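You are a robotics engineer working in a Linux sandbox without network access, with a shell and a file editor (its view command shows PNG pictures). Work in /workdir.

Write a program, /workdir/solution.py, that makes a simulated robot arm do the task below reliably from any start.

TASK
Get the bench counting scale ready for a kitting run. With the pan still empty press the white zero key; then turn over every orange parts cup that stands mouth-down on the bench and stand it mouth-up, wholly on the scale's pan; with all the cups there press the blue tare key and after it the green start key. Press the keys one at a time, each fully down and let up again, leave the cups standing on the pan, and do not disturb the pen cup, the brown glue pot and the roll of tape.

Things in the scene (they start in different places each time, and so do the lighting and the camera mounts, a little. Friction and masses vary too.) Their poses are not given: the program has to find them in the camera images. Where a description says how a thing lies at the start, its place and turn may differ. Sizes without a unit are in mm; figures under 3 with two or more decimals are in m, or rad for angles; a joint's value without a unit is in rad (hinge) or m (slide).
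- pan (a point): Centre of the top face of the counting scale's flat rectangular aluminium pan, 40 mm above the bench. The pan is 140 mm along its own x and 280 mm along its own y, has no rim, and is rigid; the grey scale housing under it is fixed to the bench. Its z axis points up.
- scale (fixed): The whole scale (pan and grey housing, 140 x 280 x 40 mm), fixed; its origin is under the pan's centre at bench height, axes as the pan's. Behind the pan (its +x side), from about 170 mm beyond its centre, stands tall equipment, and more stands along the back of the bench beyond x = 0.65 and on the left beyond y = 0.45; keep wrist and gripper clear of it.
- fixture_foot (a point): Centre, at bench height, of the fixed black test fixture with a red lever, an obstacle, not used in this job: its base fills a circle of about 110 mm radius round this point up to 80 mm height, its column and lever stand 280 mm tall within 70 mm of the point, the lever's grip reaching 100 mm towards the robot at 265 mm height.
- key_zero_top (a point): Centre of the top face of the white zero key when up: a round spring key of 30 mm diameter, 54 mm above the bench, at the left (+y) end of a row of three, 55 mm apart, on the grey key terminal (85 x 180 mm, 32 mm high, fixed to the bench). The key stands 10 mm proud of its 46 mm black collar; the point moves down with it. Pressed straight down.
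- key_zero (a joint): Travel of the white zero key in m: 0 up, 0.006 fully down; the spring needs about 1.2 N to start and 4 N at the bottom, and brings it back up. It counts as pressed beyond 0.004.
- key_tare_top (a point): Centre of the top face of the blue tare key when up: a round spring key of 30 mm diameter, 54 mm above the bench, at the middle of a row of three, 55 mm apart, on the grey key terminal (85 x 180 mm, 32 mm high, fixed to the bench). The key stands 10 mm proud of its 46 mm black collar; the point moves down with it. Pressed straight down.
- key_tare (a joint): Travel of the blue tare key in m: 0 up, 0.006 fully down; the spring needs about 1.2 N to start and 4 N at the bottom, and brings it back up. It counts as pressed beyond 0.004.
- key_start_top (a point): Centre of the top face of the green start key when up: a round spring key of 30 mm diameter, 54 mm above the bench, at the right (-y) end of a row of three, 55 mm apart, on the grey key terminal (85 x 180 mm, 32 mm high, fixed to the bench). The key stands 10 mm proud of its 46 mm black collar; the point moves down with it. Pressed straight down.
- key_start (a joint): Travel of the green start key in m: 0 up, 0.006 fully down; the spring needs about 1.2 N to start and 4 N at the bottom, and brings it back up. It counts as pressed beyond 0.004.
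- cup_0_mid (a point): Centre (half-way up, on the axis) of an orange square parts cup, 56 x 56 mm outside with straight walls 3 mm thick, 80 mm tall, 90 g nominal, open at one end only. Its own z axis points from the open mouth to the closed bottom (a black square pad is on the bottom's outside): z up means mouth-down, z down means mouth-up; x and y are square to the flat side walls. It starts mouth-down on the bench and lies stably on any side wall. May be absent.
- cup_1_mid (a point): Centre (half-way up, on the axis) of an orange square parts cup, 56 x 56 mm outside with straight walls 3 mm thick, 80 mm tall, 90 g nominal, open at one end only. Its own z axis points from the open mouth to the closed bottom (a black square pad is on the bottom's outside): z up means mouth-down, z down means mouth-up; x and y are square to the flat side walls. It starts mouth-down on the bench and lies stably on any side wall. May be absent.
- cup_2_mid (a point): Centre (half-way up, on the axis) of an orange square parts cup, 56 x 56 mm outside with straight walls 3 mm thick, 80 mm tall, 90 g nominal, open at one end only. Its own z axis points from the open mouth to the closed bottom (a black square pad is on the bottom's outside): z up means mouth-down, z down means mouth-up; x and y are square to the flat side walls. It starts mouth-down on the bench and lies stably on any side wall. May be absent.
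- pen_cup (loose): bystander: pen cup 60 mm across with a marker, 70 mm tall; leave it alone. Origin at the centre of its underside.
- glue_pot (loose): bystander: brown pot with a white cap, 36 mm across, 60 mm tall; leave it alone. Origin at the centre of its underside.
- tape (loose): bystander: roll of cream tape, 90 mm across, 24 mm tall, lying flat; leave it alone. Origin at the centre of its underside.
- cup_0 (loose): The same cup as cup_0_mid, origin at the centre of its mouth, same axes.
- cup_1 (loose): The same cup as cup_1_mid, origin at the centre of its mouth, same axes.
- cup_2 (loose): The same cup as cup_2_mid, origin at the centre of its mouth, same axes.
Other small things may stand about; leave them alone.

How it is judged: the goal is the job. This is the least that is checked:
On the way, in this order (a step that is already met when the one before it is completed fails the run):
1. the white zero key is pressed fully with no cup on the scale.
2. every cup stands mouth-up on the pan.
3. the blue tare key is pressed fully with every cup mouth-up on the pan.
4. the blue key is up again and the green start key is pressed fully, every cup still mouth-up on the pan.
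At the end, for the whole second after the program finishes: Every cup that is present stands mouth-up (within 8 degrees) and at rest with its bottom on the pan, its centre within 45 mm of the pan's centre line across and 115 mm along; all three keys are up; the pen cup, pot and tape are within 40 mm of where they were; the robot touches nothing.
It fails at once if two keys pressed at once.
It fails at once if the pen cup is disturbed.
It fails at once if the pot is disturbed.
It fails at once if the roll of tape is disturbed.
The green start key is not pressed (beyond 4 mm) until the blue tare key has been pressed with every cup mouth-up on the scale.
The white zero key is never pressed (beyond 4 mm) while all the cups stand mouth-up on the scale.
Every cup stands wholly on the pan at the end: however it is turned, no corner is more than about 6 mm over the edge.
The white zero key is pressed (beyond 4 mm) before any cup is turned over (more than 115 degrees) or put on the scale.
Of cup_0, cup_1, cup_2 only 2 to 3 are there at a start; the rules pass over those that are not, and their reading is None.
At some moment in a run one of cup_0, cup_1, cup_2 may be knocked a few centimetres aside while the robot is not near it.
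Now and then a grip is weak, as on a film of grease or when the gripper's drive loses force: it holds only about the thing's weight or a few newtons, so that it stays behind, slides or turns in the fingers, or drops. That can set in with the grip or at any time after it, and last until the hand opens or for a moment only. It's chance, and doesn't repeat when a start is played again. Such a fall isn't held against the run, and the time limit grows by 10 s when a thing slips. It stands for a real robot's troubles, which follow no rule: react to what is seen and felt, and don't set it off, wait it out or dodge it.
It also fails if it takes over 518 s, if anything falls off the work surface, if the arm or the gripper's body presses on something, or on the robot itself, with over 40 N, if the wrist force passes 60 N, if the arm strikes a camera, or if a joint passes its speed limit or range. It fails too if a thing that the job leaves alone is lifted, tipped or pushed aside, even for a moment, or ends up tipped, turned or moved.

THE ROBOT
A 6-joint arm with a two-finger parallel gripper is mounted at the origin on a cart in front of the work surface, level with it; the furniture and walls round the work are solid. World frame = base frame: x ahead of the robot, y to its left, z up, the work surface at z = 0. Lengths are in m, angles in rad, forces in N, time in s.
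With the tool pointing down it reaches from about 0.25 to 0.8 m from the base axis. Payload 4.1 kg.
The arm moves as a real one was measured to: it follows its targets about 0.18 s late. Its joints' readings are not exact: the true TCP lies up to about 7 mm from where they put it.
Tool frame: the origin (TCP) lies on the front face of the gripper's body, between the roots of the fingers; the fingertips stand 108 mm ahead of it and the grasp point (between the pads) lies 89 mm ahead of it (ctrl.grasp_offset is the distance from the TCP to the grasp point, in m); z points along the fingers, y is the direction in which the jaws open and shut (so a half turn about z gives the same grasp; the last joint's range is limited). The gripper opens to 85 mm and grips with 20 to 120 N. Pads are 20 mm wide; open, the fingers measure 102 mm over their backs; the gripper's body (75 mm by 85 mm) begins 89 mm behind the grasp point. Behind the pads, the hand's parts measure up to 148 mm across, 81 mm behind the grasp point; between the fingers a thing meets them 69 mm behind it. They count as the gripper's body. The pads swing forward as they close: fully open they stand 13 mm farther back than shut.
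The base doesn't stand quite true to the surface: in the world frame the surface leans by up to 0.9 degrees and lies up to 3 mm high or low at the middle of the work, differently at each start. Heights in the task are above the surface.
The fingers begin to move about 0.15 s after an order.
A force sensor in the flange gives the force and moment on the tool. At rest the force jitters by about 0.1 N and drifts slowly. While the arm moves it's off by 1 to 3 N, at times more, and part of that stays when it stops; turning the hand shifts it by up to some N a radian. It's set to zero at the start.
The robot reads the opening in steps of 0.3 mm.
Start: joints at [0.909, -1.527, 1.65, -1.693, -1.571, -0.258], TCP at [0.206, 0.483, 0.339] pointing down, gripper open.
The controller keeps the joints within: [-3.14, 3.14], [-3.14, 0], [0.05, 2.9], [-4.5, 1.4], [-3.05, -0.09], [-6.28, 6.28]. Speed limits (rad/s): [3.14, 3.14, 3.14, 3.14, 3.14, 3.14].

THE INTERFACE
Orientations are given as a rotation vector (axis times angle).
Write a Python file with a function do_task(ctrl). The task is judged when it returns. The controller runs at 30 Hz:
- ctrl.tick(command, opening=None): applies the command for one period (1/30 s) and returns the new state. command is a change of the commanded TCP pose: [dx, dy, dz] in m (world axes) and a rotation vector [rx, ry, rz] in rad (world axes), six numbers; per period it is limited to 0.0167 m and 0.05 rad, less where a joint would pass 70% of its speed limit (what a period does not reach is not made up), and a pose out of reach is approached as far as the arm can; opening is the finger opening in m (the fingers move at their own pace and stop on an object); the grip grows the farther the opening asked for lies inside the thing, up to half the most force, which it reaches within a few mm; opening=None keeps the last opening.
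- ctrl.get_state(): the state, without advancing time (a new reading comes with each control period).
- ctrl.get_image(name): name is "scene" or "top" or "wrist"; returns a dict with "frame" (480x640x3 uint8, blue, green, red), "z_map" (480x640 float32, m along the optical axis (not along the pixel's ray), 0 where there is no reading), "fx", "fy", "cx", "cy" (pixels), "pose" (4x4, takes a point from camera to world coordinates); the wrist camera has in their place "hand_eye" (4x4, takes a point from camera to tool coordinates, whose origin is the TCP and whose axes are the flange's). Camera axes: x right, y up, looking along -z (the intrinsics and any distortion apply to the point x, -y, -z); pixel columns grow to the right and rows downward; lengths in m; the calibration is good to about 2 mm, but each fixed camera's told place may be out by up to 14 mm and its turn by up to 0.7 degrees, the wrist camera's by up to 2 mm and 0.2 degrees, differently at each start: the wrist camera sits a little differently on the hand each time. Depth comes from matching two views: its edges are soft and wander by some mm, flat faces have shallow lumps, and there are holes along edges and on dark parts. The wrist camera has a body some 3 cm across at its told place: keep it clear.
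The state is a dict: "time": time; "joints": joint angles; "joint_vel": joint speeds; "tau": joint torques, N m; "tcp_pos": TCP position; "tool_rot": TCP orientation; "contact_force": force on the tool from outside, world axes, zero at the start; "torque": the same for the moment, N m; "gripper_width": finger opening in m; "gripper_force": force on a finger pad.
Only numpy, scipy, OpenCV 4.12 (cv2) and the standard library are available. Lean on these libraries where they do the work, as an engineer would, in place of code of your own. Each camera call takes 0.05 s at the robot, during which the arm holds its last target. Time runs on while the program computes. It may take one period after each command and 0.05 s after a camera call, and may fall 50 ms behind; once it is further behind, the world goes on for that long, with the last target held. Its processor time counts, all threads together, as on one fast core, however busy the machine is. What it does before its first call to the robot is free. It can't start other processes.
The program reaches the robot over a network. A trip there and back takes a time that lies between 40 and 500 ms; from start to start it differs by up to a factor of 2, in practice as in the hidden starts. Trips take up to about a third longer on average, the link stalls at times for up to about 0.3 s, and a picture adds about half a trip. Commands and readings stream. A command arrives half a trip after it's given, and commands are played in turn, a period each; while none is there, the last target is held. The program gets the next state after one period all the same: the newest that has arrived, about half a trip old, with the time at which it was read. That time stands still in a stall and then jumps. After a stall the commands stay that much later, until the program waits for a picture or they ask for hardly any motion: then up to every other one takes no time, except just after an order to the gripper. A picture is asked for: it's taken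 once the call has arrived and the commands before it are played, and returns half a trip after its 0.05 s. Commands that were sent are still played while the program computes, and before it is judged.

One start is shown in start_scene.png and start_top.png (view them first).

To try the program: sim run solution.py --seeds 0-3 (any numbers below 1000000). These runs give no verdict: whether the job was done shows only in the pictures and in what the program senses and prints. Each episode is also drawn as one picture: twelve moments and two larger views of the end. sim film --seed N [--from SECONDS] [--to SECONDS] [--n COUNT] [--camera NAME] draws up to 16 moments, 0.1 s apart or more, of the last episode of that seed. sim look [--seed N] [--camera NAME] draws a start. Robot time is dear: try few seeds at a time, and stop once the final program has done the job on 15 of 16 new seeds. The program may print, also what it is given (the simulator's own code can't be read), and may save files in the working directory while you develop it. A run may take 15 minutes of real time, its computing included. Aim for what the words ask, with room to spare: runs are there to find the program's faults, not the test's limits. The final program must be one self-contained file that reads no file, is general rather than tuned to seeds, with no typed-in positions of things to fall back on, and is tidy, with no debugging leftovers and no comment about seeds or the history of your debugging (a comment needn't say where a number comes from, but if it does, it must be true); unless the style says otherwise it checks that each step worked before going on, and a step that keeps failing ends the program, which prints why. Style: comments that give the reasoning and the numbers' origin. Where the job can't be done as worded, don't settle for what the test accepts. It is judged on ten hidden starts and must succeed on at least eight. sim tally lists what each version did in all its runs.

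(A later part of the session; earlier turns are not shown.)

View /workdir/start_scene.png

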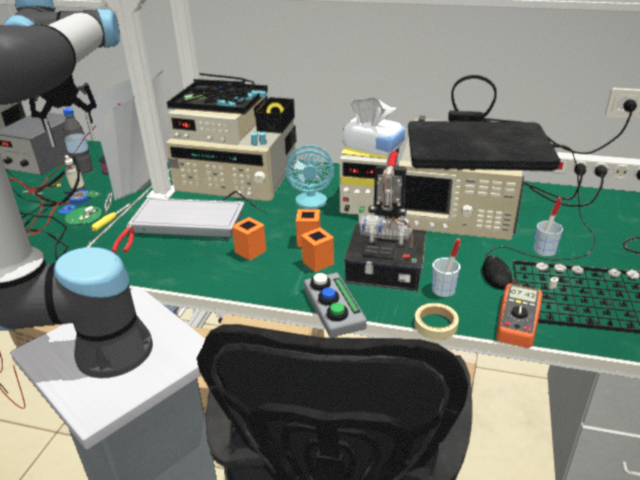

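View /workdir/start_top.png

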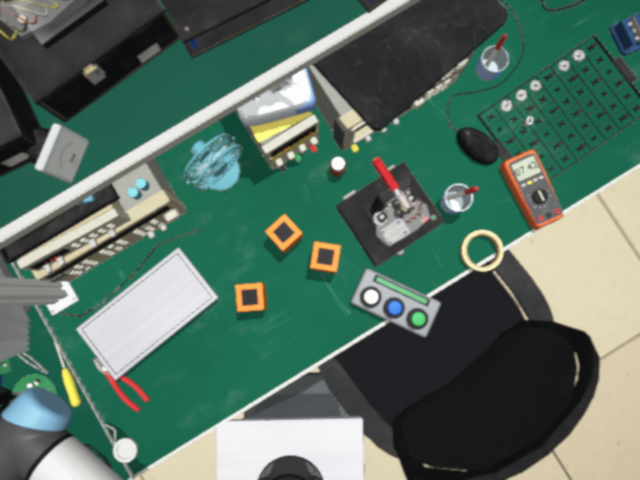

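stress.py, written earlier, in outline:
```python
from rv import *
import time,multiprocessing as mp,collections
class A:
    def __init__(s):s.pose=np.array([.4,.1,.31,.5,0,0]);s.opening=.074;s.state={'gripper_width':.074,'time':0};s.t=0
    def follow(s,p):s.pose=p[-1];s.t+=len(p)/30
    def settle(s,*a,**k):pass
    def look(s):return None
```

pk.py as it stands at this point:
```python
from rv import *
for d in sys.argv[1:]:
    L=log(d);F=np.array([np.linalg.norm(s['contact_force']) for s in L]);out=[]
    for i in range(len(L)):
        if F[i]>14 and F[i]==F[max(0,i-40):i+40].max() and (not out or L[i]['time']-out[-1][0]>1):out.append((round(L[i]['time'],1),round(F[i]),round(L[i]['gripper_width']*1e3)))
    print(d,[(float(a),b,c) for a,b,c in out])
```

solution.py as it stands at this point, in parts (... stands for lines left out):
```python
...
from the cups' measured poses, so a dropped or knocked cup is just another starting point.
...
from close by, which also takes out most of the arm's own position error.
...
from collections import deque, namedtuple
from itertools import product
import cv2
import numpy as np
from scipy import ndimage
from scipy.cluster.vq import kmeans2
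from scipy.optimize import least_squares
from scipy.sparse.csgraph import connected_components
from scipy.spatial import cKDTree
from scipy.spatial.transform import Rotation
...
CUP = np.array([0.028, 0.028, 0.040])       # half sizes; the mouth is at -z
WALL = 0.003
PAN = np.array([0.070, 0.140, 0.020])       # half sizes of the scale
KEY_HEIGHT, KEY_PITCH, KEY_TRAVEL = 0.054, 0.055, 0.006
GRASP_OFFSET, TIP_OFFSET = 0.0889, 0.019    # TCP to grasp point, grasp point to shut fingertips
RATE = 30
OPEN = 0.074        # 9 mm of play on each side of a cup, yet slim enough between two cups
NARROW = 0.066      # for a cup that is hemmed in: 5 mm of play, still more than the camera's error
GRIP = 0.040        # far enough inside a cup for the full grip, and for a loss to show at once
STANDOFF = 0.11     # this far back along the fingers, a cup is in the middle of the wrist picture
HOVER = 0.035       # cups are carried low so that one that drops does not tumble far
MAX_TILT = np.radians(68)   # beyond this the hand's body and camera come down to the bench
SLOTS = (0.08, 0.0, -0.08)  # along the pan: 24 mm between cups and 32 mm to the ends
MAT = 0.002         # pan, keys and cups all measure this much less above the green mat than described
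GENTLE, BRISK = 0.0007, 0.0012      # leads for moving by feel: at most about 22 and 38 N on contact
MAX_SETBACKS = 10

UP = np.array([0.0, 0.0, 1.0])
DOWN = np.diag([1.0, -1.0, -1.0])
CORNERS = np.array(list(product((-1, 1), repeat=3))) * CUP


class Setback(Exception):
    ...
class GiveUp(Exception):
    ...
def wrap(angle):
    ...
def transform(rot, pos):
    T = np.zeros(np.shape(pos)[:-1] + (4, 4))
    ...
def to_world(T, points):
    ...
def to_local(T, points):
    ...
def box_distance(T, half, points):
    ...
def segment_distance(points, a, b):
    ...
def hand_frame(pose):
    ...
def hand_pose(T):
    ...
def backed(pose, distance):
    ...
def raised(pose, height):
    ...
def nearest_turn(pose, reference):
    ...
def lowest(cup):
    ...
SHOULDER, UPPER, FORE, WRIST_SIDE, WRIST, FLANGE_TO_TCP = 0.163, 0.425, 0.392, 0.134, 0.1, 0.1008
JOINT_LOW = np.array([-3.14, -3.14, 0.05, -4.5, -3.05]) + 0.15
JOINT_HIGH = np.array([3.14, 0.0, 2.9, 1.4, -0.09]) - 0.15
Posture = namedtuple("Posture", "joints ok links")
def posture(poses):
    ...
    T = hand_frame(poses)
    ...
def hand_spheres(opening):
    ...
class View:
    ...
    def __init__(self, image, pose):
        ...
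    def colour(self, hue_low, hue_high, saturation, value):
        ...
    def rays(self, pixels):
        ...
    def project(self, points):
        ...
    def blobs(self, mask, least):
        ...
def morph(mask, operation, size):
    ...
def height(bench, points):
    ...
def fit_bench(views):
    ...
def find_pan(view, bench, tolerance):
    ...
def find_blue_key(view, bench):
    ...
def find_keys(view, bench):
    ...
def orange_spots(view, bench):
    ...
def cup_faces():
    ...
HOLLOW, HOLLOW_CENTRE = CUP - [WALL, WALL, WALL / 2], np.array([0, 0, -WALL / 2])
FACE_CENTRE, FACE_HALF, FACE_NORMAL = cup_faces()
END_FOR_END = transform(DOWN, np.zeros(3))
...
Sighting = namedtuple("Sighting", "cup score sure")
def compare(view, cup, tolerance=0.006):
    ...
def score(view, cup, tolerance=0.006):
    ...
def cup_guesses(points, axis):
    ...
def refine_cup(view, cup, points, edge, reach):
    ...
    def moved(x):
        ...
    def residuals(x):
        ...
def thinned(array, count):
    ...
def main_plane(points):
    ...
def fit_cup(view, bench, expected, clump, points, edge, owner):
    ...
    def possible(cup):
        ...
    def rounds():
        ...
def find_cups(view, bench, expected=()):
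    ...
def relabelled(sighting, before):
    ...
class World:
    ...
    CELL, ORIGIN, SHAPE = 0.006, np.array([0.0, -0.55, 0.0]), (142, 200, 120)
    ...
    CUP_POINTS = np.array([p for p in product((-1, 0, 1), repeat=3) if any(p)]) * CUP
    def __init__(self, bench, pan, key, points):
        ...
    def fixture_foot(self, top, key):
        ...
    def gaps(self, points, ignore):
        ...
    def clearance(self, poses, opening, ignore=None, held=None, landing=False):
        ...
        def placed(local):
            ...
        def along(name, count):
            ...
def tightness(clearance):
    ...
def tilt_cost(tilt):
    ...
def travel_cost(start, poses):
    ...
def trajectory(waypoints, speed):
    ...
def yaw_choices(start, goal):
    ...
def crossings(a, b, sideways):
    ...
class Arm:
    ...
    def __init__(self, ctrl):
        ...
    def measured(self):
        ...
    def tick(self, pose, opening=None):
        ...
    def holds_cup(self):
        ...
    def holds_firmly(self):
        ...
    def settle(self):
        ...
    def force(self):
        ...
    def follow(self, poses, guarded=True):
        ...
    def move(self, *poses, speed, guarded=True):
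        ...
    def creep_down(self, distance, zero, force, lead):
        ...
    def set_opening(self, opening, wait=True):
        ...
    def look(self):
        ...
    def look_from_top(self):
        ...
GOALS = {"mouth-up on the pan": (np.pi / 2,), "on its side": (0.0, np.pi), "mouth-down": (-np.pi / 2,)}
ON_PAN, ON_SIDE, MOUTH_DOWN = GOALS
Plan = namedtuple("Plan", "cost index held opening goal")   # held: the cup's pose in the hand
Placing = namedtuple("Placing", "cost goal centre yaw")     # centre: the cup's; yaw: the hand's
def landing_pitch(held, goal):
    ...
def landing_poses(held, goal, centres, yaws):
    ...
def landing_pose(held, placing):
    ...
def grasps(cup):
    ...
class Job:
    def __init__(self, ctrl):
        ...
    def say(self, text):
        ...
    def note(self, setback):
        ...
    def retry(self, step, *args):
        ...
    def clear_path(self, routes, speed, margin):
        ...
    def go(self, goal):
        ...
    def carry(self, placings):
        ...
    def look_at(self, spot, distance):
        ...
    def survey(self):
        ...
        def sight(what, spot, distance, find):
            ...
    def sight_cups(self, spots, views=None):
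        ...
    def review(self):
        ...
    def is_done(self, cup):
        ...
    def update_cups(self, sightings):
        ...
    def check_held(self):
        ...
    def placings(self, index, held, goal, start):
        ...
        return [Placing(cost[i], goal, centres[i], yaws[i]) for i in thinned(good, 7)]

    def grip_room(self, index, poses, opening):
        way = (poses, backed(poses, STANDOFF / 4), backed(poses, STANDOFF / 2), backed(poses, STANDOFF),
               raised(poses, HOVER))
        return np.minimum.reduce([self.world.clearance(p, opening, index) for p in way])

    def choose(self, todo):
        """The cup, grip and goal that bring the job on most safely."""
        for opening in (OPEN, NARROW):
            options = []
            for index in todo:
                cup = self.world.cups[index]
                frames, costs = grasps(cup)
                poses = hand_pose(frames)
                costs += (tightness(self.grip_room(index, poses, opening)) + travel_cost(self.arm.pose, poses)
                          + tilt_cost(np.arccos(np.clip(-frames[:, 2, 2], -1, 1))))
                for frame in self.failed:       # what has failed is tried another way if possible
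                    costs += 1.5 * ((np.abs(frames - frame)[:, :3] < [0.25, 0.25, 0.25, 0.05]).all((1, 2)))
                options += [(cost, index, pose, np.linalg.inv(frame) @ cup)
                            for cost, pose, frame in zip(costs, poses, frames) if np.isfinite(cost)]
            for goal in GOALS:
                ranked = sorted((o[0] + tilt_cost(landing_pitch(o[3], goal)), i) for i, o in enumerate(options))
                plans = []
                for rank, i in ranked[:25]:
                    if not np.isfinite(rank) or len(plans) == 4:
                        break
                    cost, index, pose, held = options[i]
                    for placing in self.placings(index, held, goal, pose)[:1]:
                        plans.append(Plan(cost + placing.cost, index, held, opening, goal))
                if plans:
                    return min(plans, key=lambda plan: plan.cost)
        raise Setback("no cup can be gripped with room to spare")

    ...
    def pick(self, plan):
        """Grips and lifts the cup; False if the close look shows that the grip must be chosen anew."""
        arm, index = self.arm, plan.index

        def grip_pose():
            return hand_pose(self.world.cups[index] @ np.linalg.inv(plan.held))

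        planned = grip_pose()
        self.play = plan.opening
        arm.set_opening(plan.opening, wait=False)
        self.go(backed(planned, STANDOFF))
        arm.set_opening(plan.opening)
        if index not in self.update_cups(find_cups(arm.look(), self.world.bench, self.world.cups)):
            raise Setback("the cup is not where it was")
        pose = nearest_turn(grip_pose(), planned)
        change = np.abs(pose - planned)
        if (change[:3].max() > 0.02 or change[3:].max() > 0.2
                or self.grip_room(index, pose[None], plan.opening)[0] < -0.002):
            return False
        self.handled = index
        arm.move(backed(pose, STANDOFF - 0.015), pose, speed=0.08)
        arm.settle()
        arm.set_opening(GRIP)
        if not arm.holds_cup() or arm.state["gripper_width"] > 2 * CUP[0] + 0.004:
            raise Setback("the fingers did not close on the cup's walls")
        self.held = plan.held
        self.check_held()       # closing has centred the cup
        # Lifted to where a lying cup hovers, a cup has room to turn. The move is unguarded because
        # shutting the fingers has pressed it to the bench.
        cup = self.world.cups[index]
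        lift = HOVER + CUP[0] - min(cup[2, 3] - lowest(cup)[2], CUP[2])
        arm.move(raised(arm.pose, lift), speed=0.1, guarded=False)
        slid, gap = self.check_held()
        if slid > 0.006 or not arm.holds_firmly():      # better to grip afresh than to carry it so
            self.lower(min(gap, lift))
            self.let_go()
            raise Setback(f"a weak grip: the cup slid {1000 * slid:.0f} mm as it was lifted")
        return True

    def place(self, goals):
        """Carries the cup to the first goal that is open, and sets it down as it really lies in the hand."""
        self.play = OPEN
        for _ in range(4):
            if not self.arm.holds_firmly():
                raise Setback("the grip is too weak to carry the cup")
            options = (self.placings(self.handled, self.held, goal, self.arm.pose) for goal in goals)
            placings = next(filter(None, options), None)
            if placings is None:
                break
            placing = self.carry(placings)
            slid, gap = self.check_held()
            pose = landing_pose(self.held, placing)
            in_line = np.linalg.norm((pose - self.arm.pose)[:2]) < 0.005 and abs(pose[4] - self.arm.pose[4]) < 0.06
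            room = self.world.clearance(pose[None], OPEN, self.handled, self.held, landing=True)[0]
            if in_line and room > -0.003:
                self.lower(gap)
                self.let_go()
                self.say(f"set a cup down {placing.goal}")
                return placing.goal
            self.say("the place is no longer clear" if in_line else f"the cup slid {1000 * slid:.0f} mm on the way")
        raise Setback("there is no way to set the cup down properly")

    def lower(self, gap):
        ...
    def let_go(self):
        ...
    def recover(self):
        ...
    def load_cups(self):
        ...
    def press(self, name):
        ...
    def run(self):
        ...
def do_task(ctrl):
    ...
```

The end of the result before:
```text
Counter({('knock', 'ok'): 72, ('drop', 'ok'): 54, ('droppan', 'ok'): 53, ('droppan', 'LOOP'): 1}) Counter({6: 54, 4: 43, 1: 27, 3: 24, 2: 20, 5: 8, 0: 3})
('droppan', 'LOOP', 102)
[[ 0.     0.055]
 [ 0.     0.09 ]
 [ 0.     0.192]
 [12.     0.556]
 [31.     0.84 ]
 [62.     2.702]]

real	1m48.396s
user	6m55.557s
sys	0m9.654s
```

```bash
cd /workdir; export OMP_NUM_THREADS=1; python3 - <<'E'
import stress
from stress import *
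ch=Job.choose
def c(s,t):
    P=ch(s,t);print([(np.round(to_local(s.world.pan,c[:3,3])*1e3),round(c[2,2],1)) for c in s.world.cups],P.index,P.goal,round(P.cost,1));return P
Job.choose=c
print(one(102))
E
cat solution.py tail.py drop.py > devdrop.py; time sim run devdrop.py --seeds 16,18,20,21 > o5.txt; grep -v "held slid [012]\..*F [56]" o5.txt
```

```text
[(array([ -11., -262.,   21.]), np.float64(1.0)), (array([-20.,  44.,  60.]), np.float64(1.0)), (array([-156., -262.,   22.]), np.float64(1.0))] 2 on its side 1.9
[(array([ -11., -262.,   21.]), np.float64(1.0)), (array([-20.,  44.,  60.]), np.float64(1.0)), (array([-216., -210.,   11.]), np.float64(-0.0))] 2 mouth-up on the pan 7.5
[(array([ -11., -262.,   21.]), np.float64(1.0)), (array([-20.,  44.,  60.]), np.float64(1.0)), (array([ -0., -80.,  60.]), np.float64(-1.0))] 0 on its side 2.4
[(array([-140., -258.,   10.]), np.float64(-0.0)), (array([-20.,  44.,  60.]), np.float64(1.0)), (array([ -0., -80.,  60.]), np.float64(-1.0))] 0 on its side 1.2
[(array([-140., -258.,   10.]), np.float64(-0.0)), (array([-20.,  44.,  60.]), np.float64(1.0)), (array([ -0., -80.,  60.]), np.float64(-1.0))] 0 on its side 1.2
[(array([-140., -258.,   10.]), np.float64(-0.0)), (array([-20.,  44.,  60.]), np.float64(1.0)), (array([ -0., -80.,  60.]), np.float64(-1.0))] 0 on its side 1.2
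[(array([-140., -258.,   10.]), np.float64(-0.0)), (array([-20.,  44.,  60.]), np.float64(1.0)), (array([ -0., -80.,  60.]), np.float64(-1.0))] 0 on its side 1.2
[(array([-140., -258.,   10.]), np.float64(-0.0)), (array([-20.,  44.,  60.]), np.float64(1.0)), (array([ -0., -80.,  60.]), np.float64(-1.0))] 0 on its side 1.2
[(array([-140., -258.,   10.]), np.float64(-0.0)), (array([-20.,  44.,  60.]), np.float64(1.0)), (array([ -0., -80.,  60.]), np.float64(-1.0))] 0 on its side 1.2
[(array([-140., -258.,   10.]), np.float64(-0.0)), (array([-20.,  44.,  60.]), np.float64(1.0)), (array([ -0., -80.,  60.]), np.float64(-1.0))] 0 on its side 1.2
('droppan', 'LOOP', 102)
seed 16: ran (316.93 s, 12.99 s of it while the program computed)
  peaks (forces smoothed over 0.04 s; joint_speed as a share of its limit): {'wrist_N': 36.36, 'joint_speed': 0.42}
  printed:
    REC d/re8cd3f
       9.5 s  found the scale, the keys and 3 cups
      27.9 s  pressed zero: stop at 6.6 mm, 2.5 N half-way up
      30.8 s    review [ -12 -262   21]/-1.00 [-156 -262   22]/-1.00 [-100 -188   22]/-1.00
      30.8 s    plan cup 1 -> on its side at [ 0.42 -0.04  0.04  0.95 -0.79  0.01] room 0.034 cpu 0.9
    INJECTED DROP 47.4 [ 0.34948539 -0.03319094  0.1645358 ]
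      48.1 s  setback: the grip went weak
      49.1 s  setback: the cup slipped out of the fingers
      54.5 s    review [-194 -188   10]/-0.00 [ -12 -262   20]/-1.00 [-100 -189   21]/-1.00
      54.5 s    plan cup 0 -> mouth-up on the pan at [ 0.36 -0.01  0.03  1.97 -0.44  0.02] room 0.016 cpu 0.3
    INJECTED DROP 71.7 [0.38339928 0.14392271 0.21952577]
      72.4 s  setback: the grip went weak
      73.5 s  setback: the cup slipped out of the fingers
      79.0 s    review [-11  19  62]/1.00 [ -13 -263   20]/-1.00 [-101 -189   21]/-1.00
      79.0 s    plan cup 2 -> on its side at [ 0.43  0.05  0.04  1.27 -0.79  0.  ] room 0.027 cpu 0.6
      89.1 s      held slid 0.9 gap -0.6 F 3 w 56.1 [ 0.43  0.05  0.04  1.27 -0.79  0.01]
      91.7 s      held slid 23.2 gap -0.5 F 3 w 56.1 [ 0.43  0.05  0.06  1.27 -0.79  0.01]
     100.1 s  no touch felt on setting down; the next look will tell
     101.9 s  setback: a weak grip: the cup slid 23 mm as it was lifted
     104.6 s    review [-11  20  61]/1.00 [ -14 -263   20]/-1.00 [-101 -189   21]/-1.00
     104.6 s    plan cup 2 -> on its side at [ 0.43  0.05  0.04  1.25 -1.1   0.03] room 0.027 cpu 0.6
     136.0 s  set a cup down on its side
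     136.0 s    plan cup 2 -> mouth-up on the pan at [ 0.39 -0.    0.03  1.34 -0.79 -0.  ] room 0.043 cpu 0.3
     166.2 s  set a cup down mouth-up on the pan
     169.7 s    review [-11  19  62]/1.00 [ -1 -80  62]/1.00 [ -14 -263   20]/-1.00
     169.7 s    plan cup 2 -> on its side at [ 0.54  0.03  0.04  0.4  -0.79 -0.02] room 0.048 cpu 0.6
     204.3 s  set a cup down on its side
     204.3 s    plan cup 2 -> mouth-up on the pan at [ 0.46 -0.    0.03  0.95 -0.44  0.  ] room 0.050 cpu 0.2
     263.8 s  set a cup down mouth-up on the pan
     267.9 s    review [ -3 -81  61]/1.00 [-12  19  61]/1.00 [-18  95  61]/1.00
     287.2 s  pressed tare: stop at 6.7 mm, 2.0 N half-way up
     290.9 s    review [-18  95  61]/1.00 [-13  17  61]/1.00 [ -3 -81  61]/1.00
     310.3 s  pressed start: stop at 6.7 mm, 2.5 N half-way up
     314.3 s    review [-12  18  61]/1.00 [ -4 -81  61]/1.00 [-18  95  61]/1.00
     314.3 s  done: the cups stand mouth-up on the pan; zero, tare and start were pressed
seed 18: ran (271.45 s, 15.45 s of it while the program computed)
  peaks (forces smoothed over 0.04 s; joint_speed as a share of its limit): {'wrist_N': 37.88, 'joint_speed': 0.42}
  printed:
    REC d/r6007a4
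       8.7 s  found the scale, the keys and 3 cups
      23.8 s  pressed zero: stop at 6.3 mm, 2.4 N half-way up
      26.3 s    review [ -60 -231   20]/-1.00 [ -88 -375   19]/-1.00 [-117 -271   20]/-1.00
      26.3 s    plan cup 0 -> on its side at [0.45 0.05 0.04 0.67 0.61 0.01] room 0.019 cpu 0.6
      35.7 s  setback: the grip went weak
      35.8 s      held slid 0.9 gap -0.3 F 15 w 55.7 [ 0.45  0.04  0.04  0.66  0.63 -0.  ]
      35.8 s  setback: the grip is too weak to carry the cup
      45.9 s    review [ -60 -231   20]/-1.00 [-116 -272   19]/-1.00 [ -88 -375   19]/-1.00
      45.9 s    plan cup 0 -> on its side at [ 0.45  0.05  0.04 -2.47 -0.61 -0.  ] room 0.018 cpu 0.7
    INJECTED DROP 65.1167 [0.38043147 0.089462   0.15978806]
      65.6 s  setback: the grip went weak
      66.5 s  setback: the cup slipped out of the fingers
      70.8 s    review [-116 -131    8]/-0.02 [ -88 -375   19]/-1.00 [-117 -272   19]/-1.00
      70.8 s    plan cup 0 -> mouth-up on the pan at [ 0.37  0.12  0.04 -2.61  0.44 -0.  ] room 0.023 cpu 0.2
     103.7 s  set a cup down mouth-up on the pan
     110.2 s    review [ -91 -376   18]/-1.00 [ 0 81 62]/1.00 [-120 -272   18]/-1.00
     110.2 s    plan cup 2 -> on its side at [ 0.42 -0.02  0.04  2.    0.61 -0.01] room 0.050 cpu 0.6
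    INJECTED DROP 124.8667 [ 0.3889831  -0.03839266  0.14240351]
     128.3 s  setback: the cup in the hand cannot be made out
     132.6 s  setback: the cup in the hand cannot be made out
     142.0 s    review [ -90 -376   18]/-1.00 [-161 -246    6]/0.01 [ 0 81 62]/1.00
     142.0 s    plan cup 1 -> mouth-up on the pan at [ 0.37 -0.01  0.02  1.23  0.61 -0.  ] room 0.038 cpu 0.4
     172.2 s  set a cup down mouth-up on the pan
     175.0 s    review [ 0 81 61]/1.00 [ 0  1 62]/1.00 [ -90 -376   18]/-1.00
     175.0 s    plan cup 2 -> on its side at [ 0.49 -0.09  0.04  1.69  0.79 -0.01] room 0.028 cpu 0.6
     201.5 s  set a cup down on its side
     201.5 s    plan cup 2 -> mouth-up on the pan at [ 0.38 -0.02  0.03  1.65  0.79 -0.  ] room 0.035 cpu 0.2
     227.6 s  set a cup down mouth-up on the pan
     230.5 s    review [-1  0 61]/1.00 [-2 79 61]/1.00 [ -2 -81  60]/1.00
     246.2 s  pressed tare: stop at 6.4 mm, 2.7 N half-way up
     249.6 s    review [-2  0 61]/1.00 [-2 79 61]/1.00 [ -2 -81  60]/1.00
     265.8 s  pressed start: stop at 6.5 mm, 2.4 N half-way up
     269.2 s    review [-2 -1 61]/1.00 [ -2 -82  60]/1.00 [-2 79 61]/1.00
     269.2 s  done: the cups stand mouth-up on the pan; zero, tare and start were pressed
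seed 20: ran (340.64 s, 13.05 s of it while the program computed)
  peaks (forces smoothed over 0.04 s; joint_speed as a share of its limit): {'wrist_N': 41.13, 'joint_speed': 0.42}
  printed:
    REC d/rba0a08
      10.0 s  found the scale, the keys and 3 cups
      27.8 s  pressed zero: stop at 6.0 mm, 2.0 N half-way up
      30.8 s    review [-100 -324   23]/-1.00 [-217 -269   23]/-1.00 [-137 -171   23]/-1.00
      30.8 s    plan cup 2 -> on its side at [ 0.42  0.07  0.04  1.33  0.61 -0.01] room 0.046 cpu 0.8
      40.2 s      held slid 0.9 gap 0.1 F 19 w 55.7 [ 0.42  0.07  0.04  1.33  0.62 -0.  ]
      42.8 s      held slid 3.4 gap 20.6 F 71 w 54.8 [ 0.42  0.07  0.06  1.33  0.62 -0.  ]
      47.4 s      held slid 0.6 gap 35.7 F 71 w 54.8 [ 0.29  0.16  0.06  1.8  -0.93 -0.  ]
      49.9 s      held slid 0.2 gap 11.6 F 71 w 54.8 [ 0.29  0.16  0.04  1.8  -0.93 -0.  ]
      61.2 s  set a cup down on its side
      61.2 s    plan cup 2 -> mouth-up on the pan at [ 0.29  0.16  0.03  1.8   0.79 -0.  ] room 0.041 cpu 0.3
    INJECTED DROP 74.4167 [0.27519088 0.21211576 0.13304121]
      75.1 s  setback: the grip went weak
      76.2 s  setback: the cup slipped out of the fingers
      81.6 s    review [-109   64    9]/-0.00 [-101 -325   22]/-1.00 [-218 -270   22]/-1.00
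      81.6 s    plan cup 0 -> mouth-up on the pan at [ 0.3   0.29  0.05  2.06  0.44 -0.  ] room 0.011 cpu 0.4
     115.9 s  set a cup down mouth-up on the pan
     122.0 s    review [ 0 81 61]/1.00 [-101 -325   22]/-1.00 [-215 -269   23]/-1.00
     122.0 s    plan cup 2 -> on its side at [ 0.41 -0.05  0.04  2.07  0.79 -0.01] room 0.038 cpu 0.4
     132.5 s      held slid 1.8 gap -0.8 F 3 w 56.1 [ 0.41 -0.06  0.04  2.08  0.8  -0.  ]
     134.9 s      held slid 22.9 gap -0.2 F 3 w 56.1 [ 0.41 -0.06  0.06  2.08  0.8  -0.  ]
     143.0 s  no touch felt on setting down; the next look will tell
     144.9 s  setback: a weak grip: the cup slid 23 mm as it was lifted
     151.4 s    review [ 0 80 61]/1.00 [ -98 -324   24]/-1.00 [-216 -270   23]/-1.00
     151.4 s    plan cup 2 -> on its side at [ 0.41 -0.05  0.04 -1.06 -0.79  0.  ] room 0.038 cpu 0.7
    INJECTED DROP 168.8417 [ 0.41304245 -0.00508365  0.14220691]
     172.3 s      held slid 40.2 gap -0.3 F 57 w 54.1 [ 0.38 -0.    0.06  1.01  0.79 -0.  ]
     172.3 s  the cup slid 40 mm on the way
     175.6 s  setback: the hand touched something
     178.6 s      held slid 16.2 gap -0.5 F 63 w 53.8 [ 0.38 -0.01  0.06  0.75  0.59  0.  ]
     182.1 s  setback: the hand touched something
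     188.0 s    review [ 0 80 60]/1.00 [-102 -325   22]/-1.00 [-204 -204   10]/0.02
     188.0 s    plan cup 2 -> mouth-up on the pan at [ 0.38  0.01  0.02  0.81 -0.61 -0.  ] room 0.037 cpu 0.3
     222.8 s  set a cup down mouth-up on the pan
     226.4 s    review [ 0 80 61]/1.00 [ 0  2 62]/1.00 [-102 -325   22]/-1.00
     226.4 s    plan cup 2 -> on its side at [ 0.54 -0.03  0.03 -0.86 -0.79 -0.01] room 0.046 cpu 0.6
     258.0 s  set a cup down on its side
     258.0 s    plan cup 2 -> mouth-up on the pan at [ 0.42 -0.05  0.03  1.01  0.79 -0.  ] room 0.042 cpu 0.2
     289.8 s  set a cup down mouth-up on the pan
     292.9 s    review [-1  1 61]/1.00 [ -1 -80  61]/1.00 [-1 79 61]/1.00
     311.3 s  pressed tare: stop at 6.0 mm, 2.8 N half-way up
     315.2 s    review [-1  0 61]/1.00 [ -1 -81  61]/1.00 [-1 79 60]/1.00
     333.9 s  pressed start: stop at 5.8 mm, 2.7 N half-way up
     338.0 s    review [ 0  0 61]/1.00 [ -1 -81  61]/1.00 [-1 79 60]/1.00
     338.0 s  done: the cups stand mouth-up on the pan; zero, tare and start were pressed
seed 21: ran (263.72 s, 8.67 s of it while the program computed)
  peaks (forces smoothed over 0.04 s; joint_speed as a share of its limit): {'wrist_N': 25.36, 'joint_speed': 0.42}
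  printed:
    REC d/r75e33c
       9.3 s  found the scale, the keys and 3 cups
      25.4 s  pressed zero: stop at 5.4 mm, 2.2 N half-way up
      28.3 s    review [ -93 -196   23]/-1.00 [-160 -337   23]/-1.00 [   2 -345   20]/-1.00
      28.3 s    plan cup 0 -> on its side at [0.44 0.07 0.04 1.84 0.61 0.03] room 0.042 cpu 0.6
      38.1 s      held slid 1.5 gap 0.1 F 11 w 55.7 [0.44 0.07 0.04 1.83 0.62 0.03]
      40.3 s      held slid 3.6 gap 20.7 F 71 w 54.8 [0.44 0.07 0.06 1.83 0.62 0.03]
    INJECTED DROP 44.025 [0.43021045 0.01604423 0.13339381]
      45.5 s      held slid 33.3 gap -0.8 F 19 w 54.8 [ 0.33  0.02  0.06  1.26 -0.92 -0.  ]
      45.5 s  the cup slid 33 mm on the way
      45.5 s  setback: the grip is too weak to carry the cup
      46.2 s      held slid 0.5 gap -0.8 F 20 w 54.8 [ 0.33  0.02  0.06  1.26 -0.92 -0.  ]
      46.2 s  setback: the grip is too weak to carry the cup
      56.5 s    review [-184 -223   11]/-0.00 [-158 -337   22]/-1.00 [   3 -345   20]/-1.00
      56.5 s    plan cup 0 -> mouth-up on the pan at [0.37 0.01 0.03 1.39 0.78 0.05] room 0.033 cpu 0.3
      85.0 s  set a cup down mouth-up on the pan
      87.7 s    review [ 2 82 62]/1.00 [-161 -338   22]/-1.00 [   0 -347   19]/-1.00
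      87.7 s    plan cup 2 -> on its side at [ 0.6  -0.02  0.03 -0.24 -0.61 -0.02] room 0.034 cpu 0.6
    INJECTED DROP 101.55 [0.50366858 0.01306979 0.14947762]
     102.2 s  setback: the grip went weak
     105.2 s      held slid 63.7 gap 0.4 F 59 w 58.0 [ 0.4   0.05  0.06 -1.57  0.66 -0.  ]
     107.8 s      held slid 17.2 gap 21.6 F 59 w 57.3 [ 0.36  0.06  0.1  -1.49  0.65 -0.  ]
     107.8 s  the cup slid 17 mm on the way
     122.8 s  set a cup down on its side
     125.9 s    review [ 3 82 61]/1.00 [-161 -339   21]/-1.00 [-181 -163   11]/0.02
     125.9 s    plan cup 2 -> mouth-up on the pan at [0.35 0.06 0.03 2.07 0.78 0.04] room 0.035 cpu 0.4
     154.4 s  set a cup down mouth-up on the pan
     157.2 s    review [ 3 82 61]/1.00 [ 3 -1 61]/1.00 [-161 -339   22]/-1.00
     157.2 s    plan cup 2 -> on its side at [ 0.45 -0.08  0.05  1.91  0.79  0.03] room 0.015 cpu 0.6
     190.5 s  set a cup down on its side
     190.5 s    plan cup 2 -> mouth-up on the pan at [ 0.42 -0.    0.03  1.27  0.79  0.01] room 0.035 cpu 0.2
     218.9 s  set a cup down mouth-up on the pan
     222.0 s    review [ 0 -2 61]/1.00 [ 0 81 61]/1.00 [  1 -83  61]/1.00
     237.9 s  pressed tare: stop at 5.2 mm, 2.3 N half-way up
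     241.4 s    review [ 0 80 61]/1.00 [ 1 -3 61]/1.00 [  0 -83  61]/1.00
     257.6 s  pressed start: stop at 5.0 mm, 2.3 N half-way up
     261.3 s    review [ 1 81 61]/1.00 [ 1 -3 61]/1.00 [  1 -83  61]/1.00
     261.3 s  done: the cups stand mouth-up on the pan; zero, tare and start were pressed
seed 16 drawn, picture: /workdir/pics/film_28_16.png
seed 18 drawn, picture: /workdir/pics/film_28_18.png
seed 20 drawn, picture: /workdir/pics/film_28_20.png
seed 21 drawn, picture: /workdir/pics/film_28_21.png
4 run

real	9m37.608s
user	0m0.032s
sys	0m0.009s
```

```bash
cd /workdir; export OMP_NUM_THREADS=1 OPENBLAS_NUM_THREADS=1; python3 pk.py d/re8cd3f d/r6007a4 d/rba0a08 d/r75e33c d/r094353 d/r1fc442; python3 - <<'E'
exec(open('ed.py').read())
rep("MAX_SETBACKS = 10","MAX_SETBACKS = 14")
between("    def choose(self, todo):","        for opening in (OPEN",'''    def choose(self, todo):
        """The next move: first clear up the pan, so that there is room for the cups still to come."""
        world = self.world
        local = [np.linalg.inv(world.pan) @ cup for cup in world.cups]
        on_pan = [i for i, cup in enumerate(local) if (np.abs(cup[:2, 3]) < PAN[:2]).all()]
        groups = [[i for i in on_pan if i in todo], todo]
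        usual_grip = np.linalg.inv(hand_frame(np.array([0, 0, 0, 0, np.pi / 4, 0]))) @ END_FOR_END
        if not self.placings(None, usual_grip, ON_PAN, self.arm.pose):
            # Cups that fell or were knocked stand well enough, but leave no gap.
            groups.insert(1, [i for i in on_pan if np.abs(local[i][1, 3] - np.array(SLOTS)).min() > 0.008
                              or np.abs(local[i][0, :2]).max() < 0.98])
        plan = next(filter(None, map(self.best_plan, groups)), None)
        if plan is None:
            raise Setback("no cup can be gripped with room to spare")
        return plan

    def best_plan(self, todo):
        """Of these cups the one, with its grip and goal, that brings the job on most safely."""
''')
rep('''                    return min(plans, key=lambda plan: plan.cost)
        raise Setback("no cup can be gripped with room to spare")''','''                    return min(plans, key=lambda plan: plan.cost)
        return None''')
rep('''            slid, gap = self.check_held()
            pose = landing_pose''','''            slid, gap = self.check_held()
            if slid > 0.01 and gap < 0.006:
                self.let_go()
                raise Setback("the cup slid down to the surface on the way")
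            pose = landing_pose''')
rep('''                self.check_held()
                self.place(list(GOALS))
''','''                if self.check_held()[1] < 0.006:
                    self.let_go()
                else:
                    self.place(list(GOALS))
''')
rep('''            self.lower(min(gap, lift))
''','''            if gap > 0.003:
                self.lower(min(gap, lift))
''')
save()
E
time python3 stress.py 300
```

```text
d/re8cd3f [(25.1, 20, 0), (40.4, 19, 55), (63.5, 16, 54), (72.9, 39, 54), (134.8, 14, 54), (284.2, 19, 0), (307.3, 19, 0)]
d/r6007a4 [(21.1, 16, 0), (125.8, 23, 52), (137.9, 39, 52), (243.5, 16, 0), (262.9, 16, 0)]
d/rba0a08 [(24.9, 16, 0), (60.0, 32, 55), (90.6, 22, 52), (93.6, 20, 52), (114.7, 18, 52), (169.9, 28, 55), (177.8, 37, 54), (182.2, 25, 54), (184.7, 16, 54), (197.1, 14, 55), (221.5, 14, 54), (243.3, 15, 55), (246.7, 15, 55), (251.8, 14, 55), (254.4, 15, 55), (256.8, 15, 55), (259.5, 15, 74), (288.6, 17, 55), (308.4, 15, 0), (331.0, 14, 0)]
d/r75e33c [(22.5, 17, 0), (45.1, 21, 52), (102.5, 33, 61), (121.5, 20, 57), (189.2, 22, 54), (235.0, 17, 0), (254.4, 17, 0)]
d/r094353 [(20.4, 17, 0), (105.3, 16, 55), (113.5, 15, 55), (131.3, 19, 54), (133.3, 18, 54), (158.0, 17, 55), (248.0, 16, 0), (266.7, 16, 0)]
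d/r1fc442 [(21.4, 17, 0), (43.1, 29, 56), (49.3, 17, 52), (55.3, 32, 52), (192.7, 16, 0), (212.3, 16, 0)]
Counter({('knock', 'ok'): 110, ('drop', 'ok'): 102, ('droppan', 'ok'): 88}) Counter({6: 84, 4: 60, 1: 55, 3: 38, 2: 34, 5: 26, 0: 3})
[[ 0.     0.081]
 [ 0.     0.117]
 [ 0.     0.294]
 [12.     0.784]
 [30.33   1.357]
 [62.     7.064]]

real	4m5.920s
user	15m38.511s
sys	0m17.521s
```

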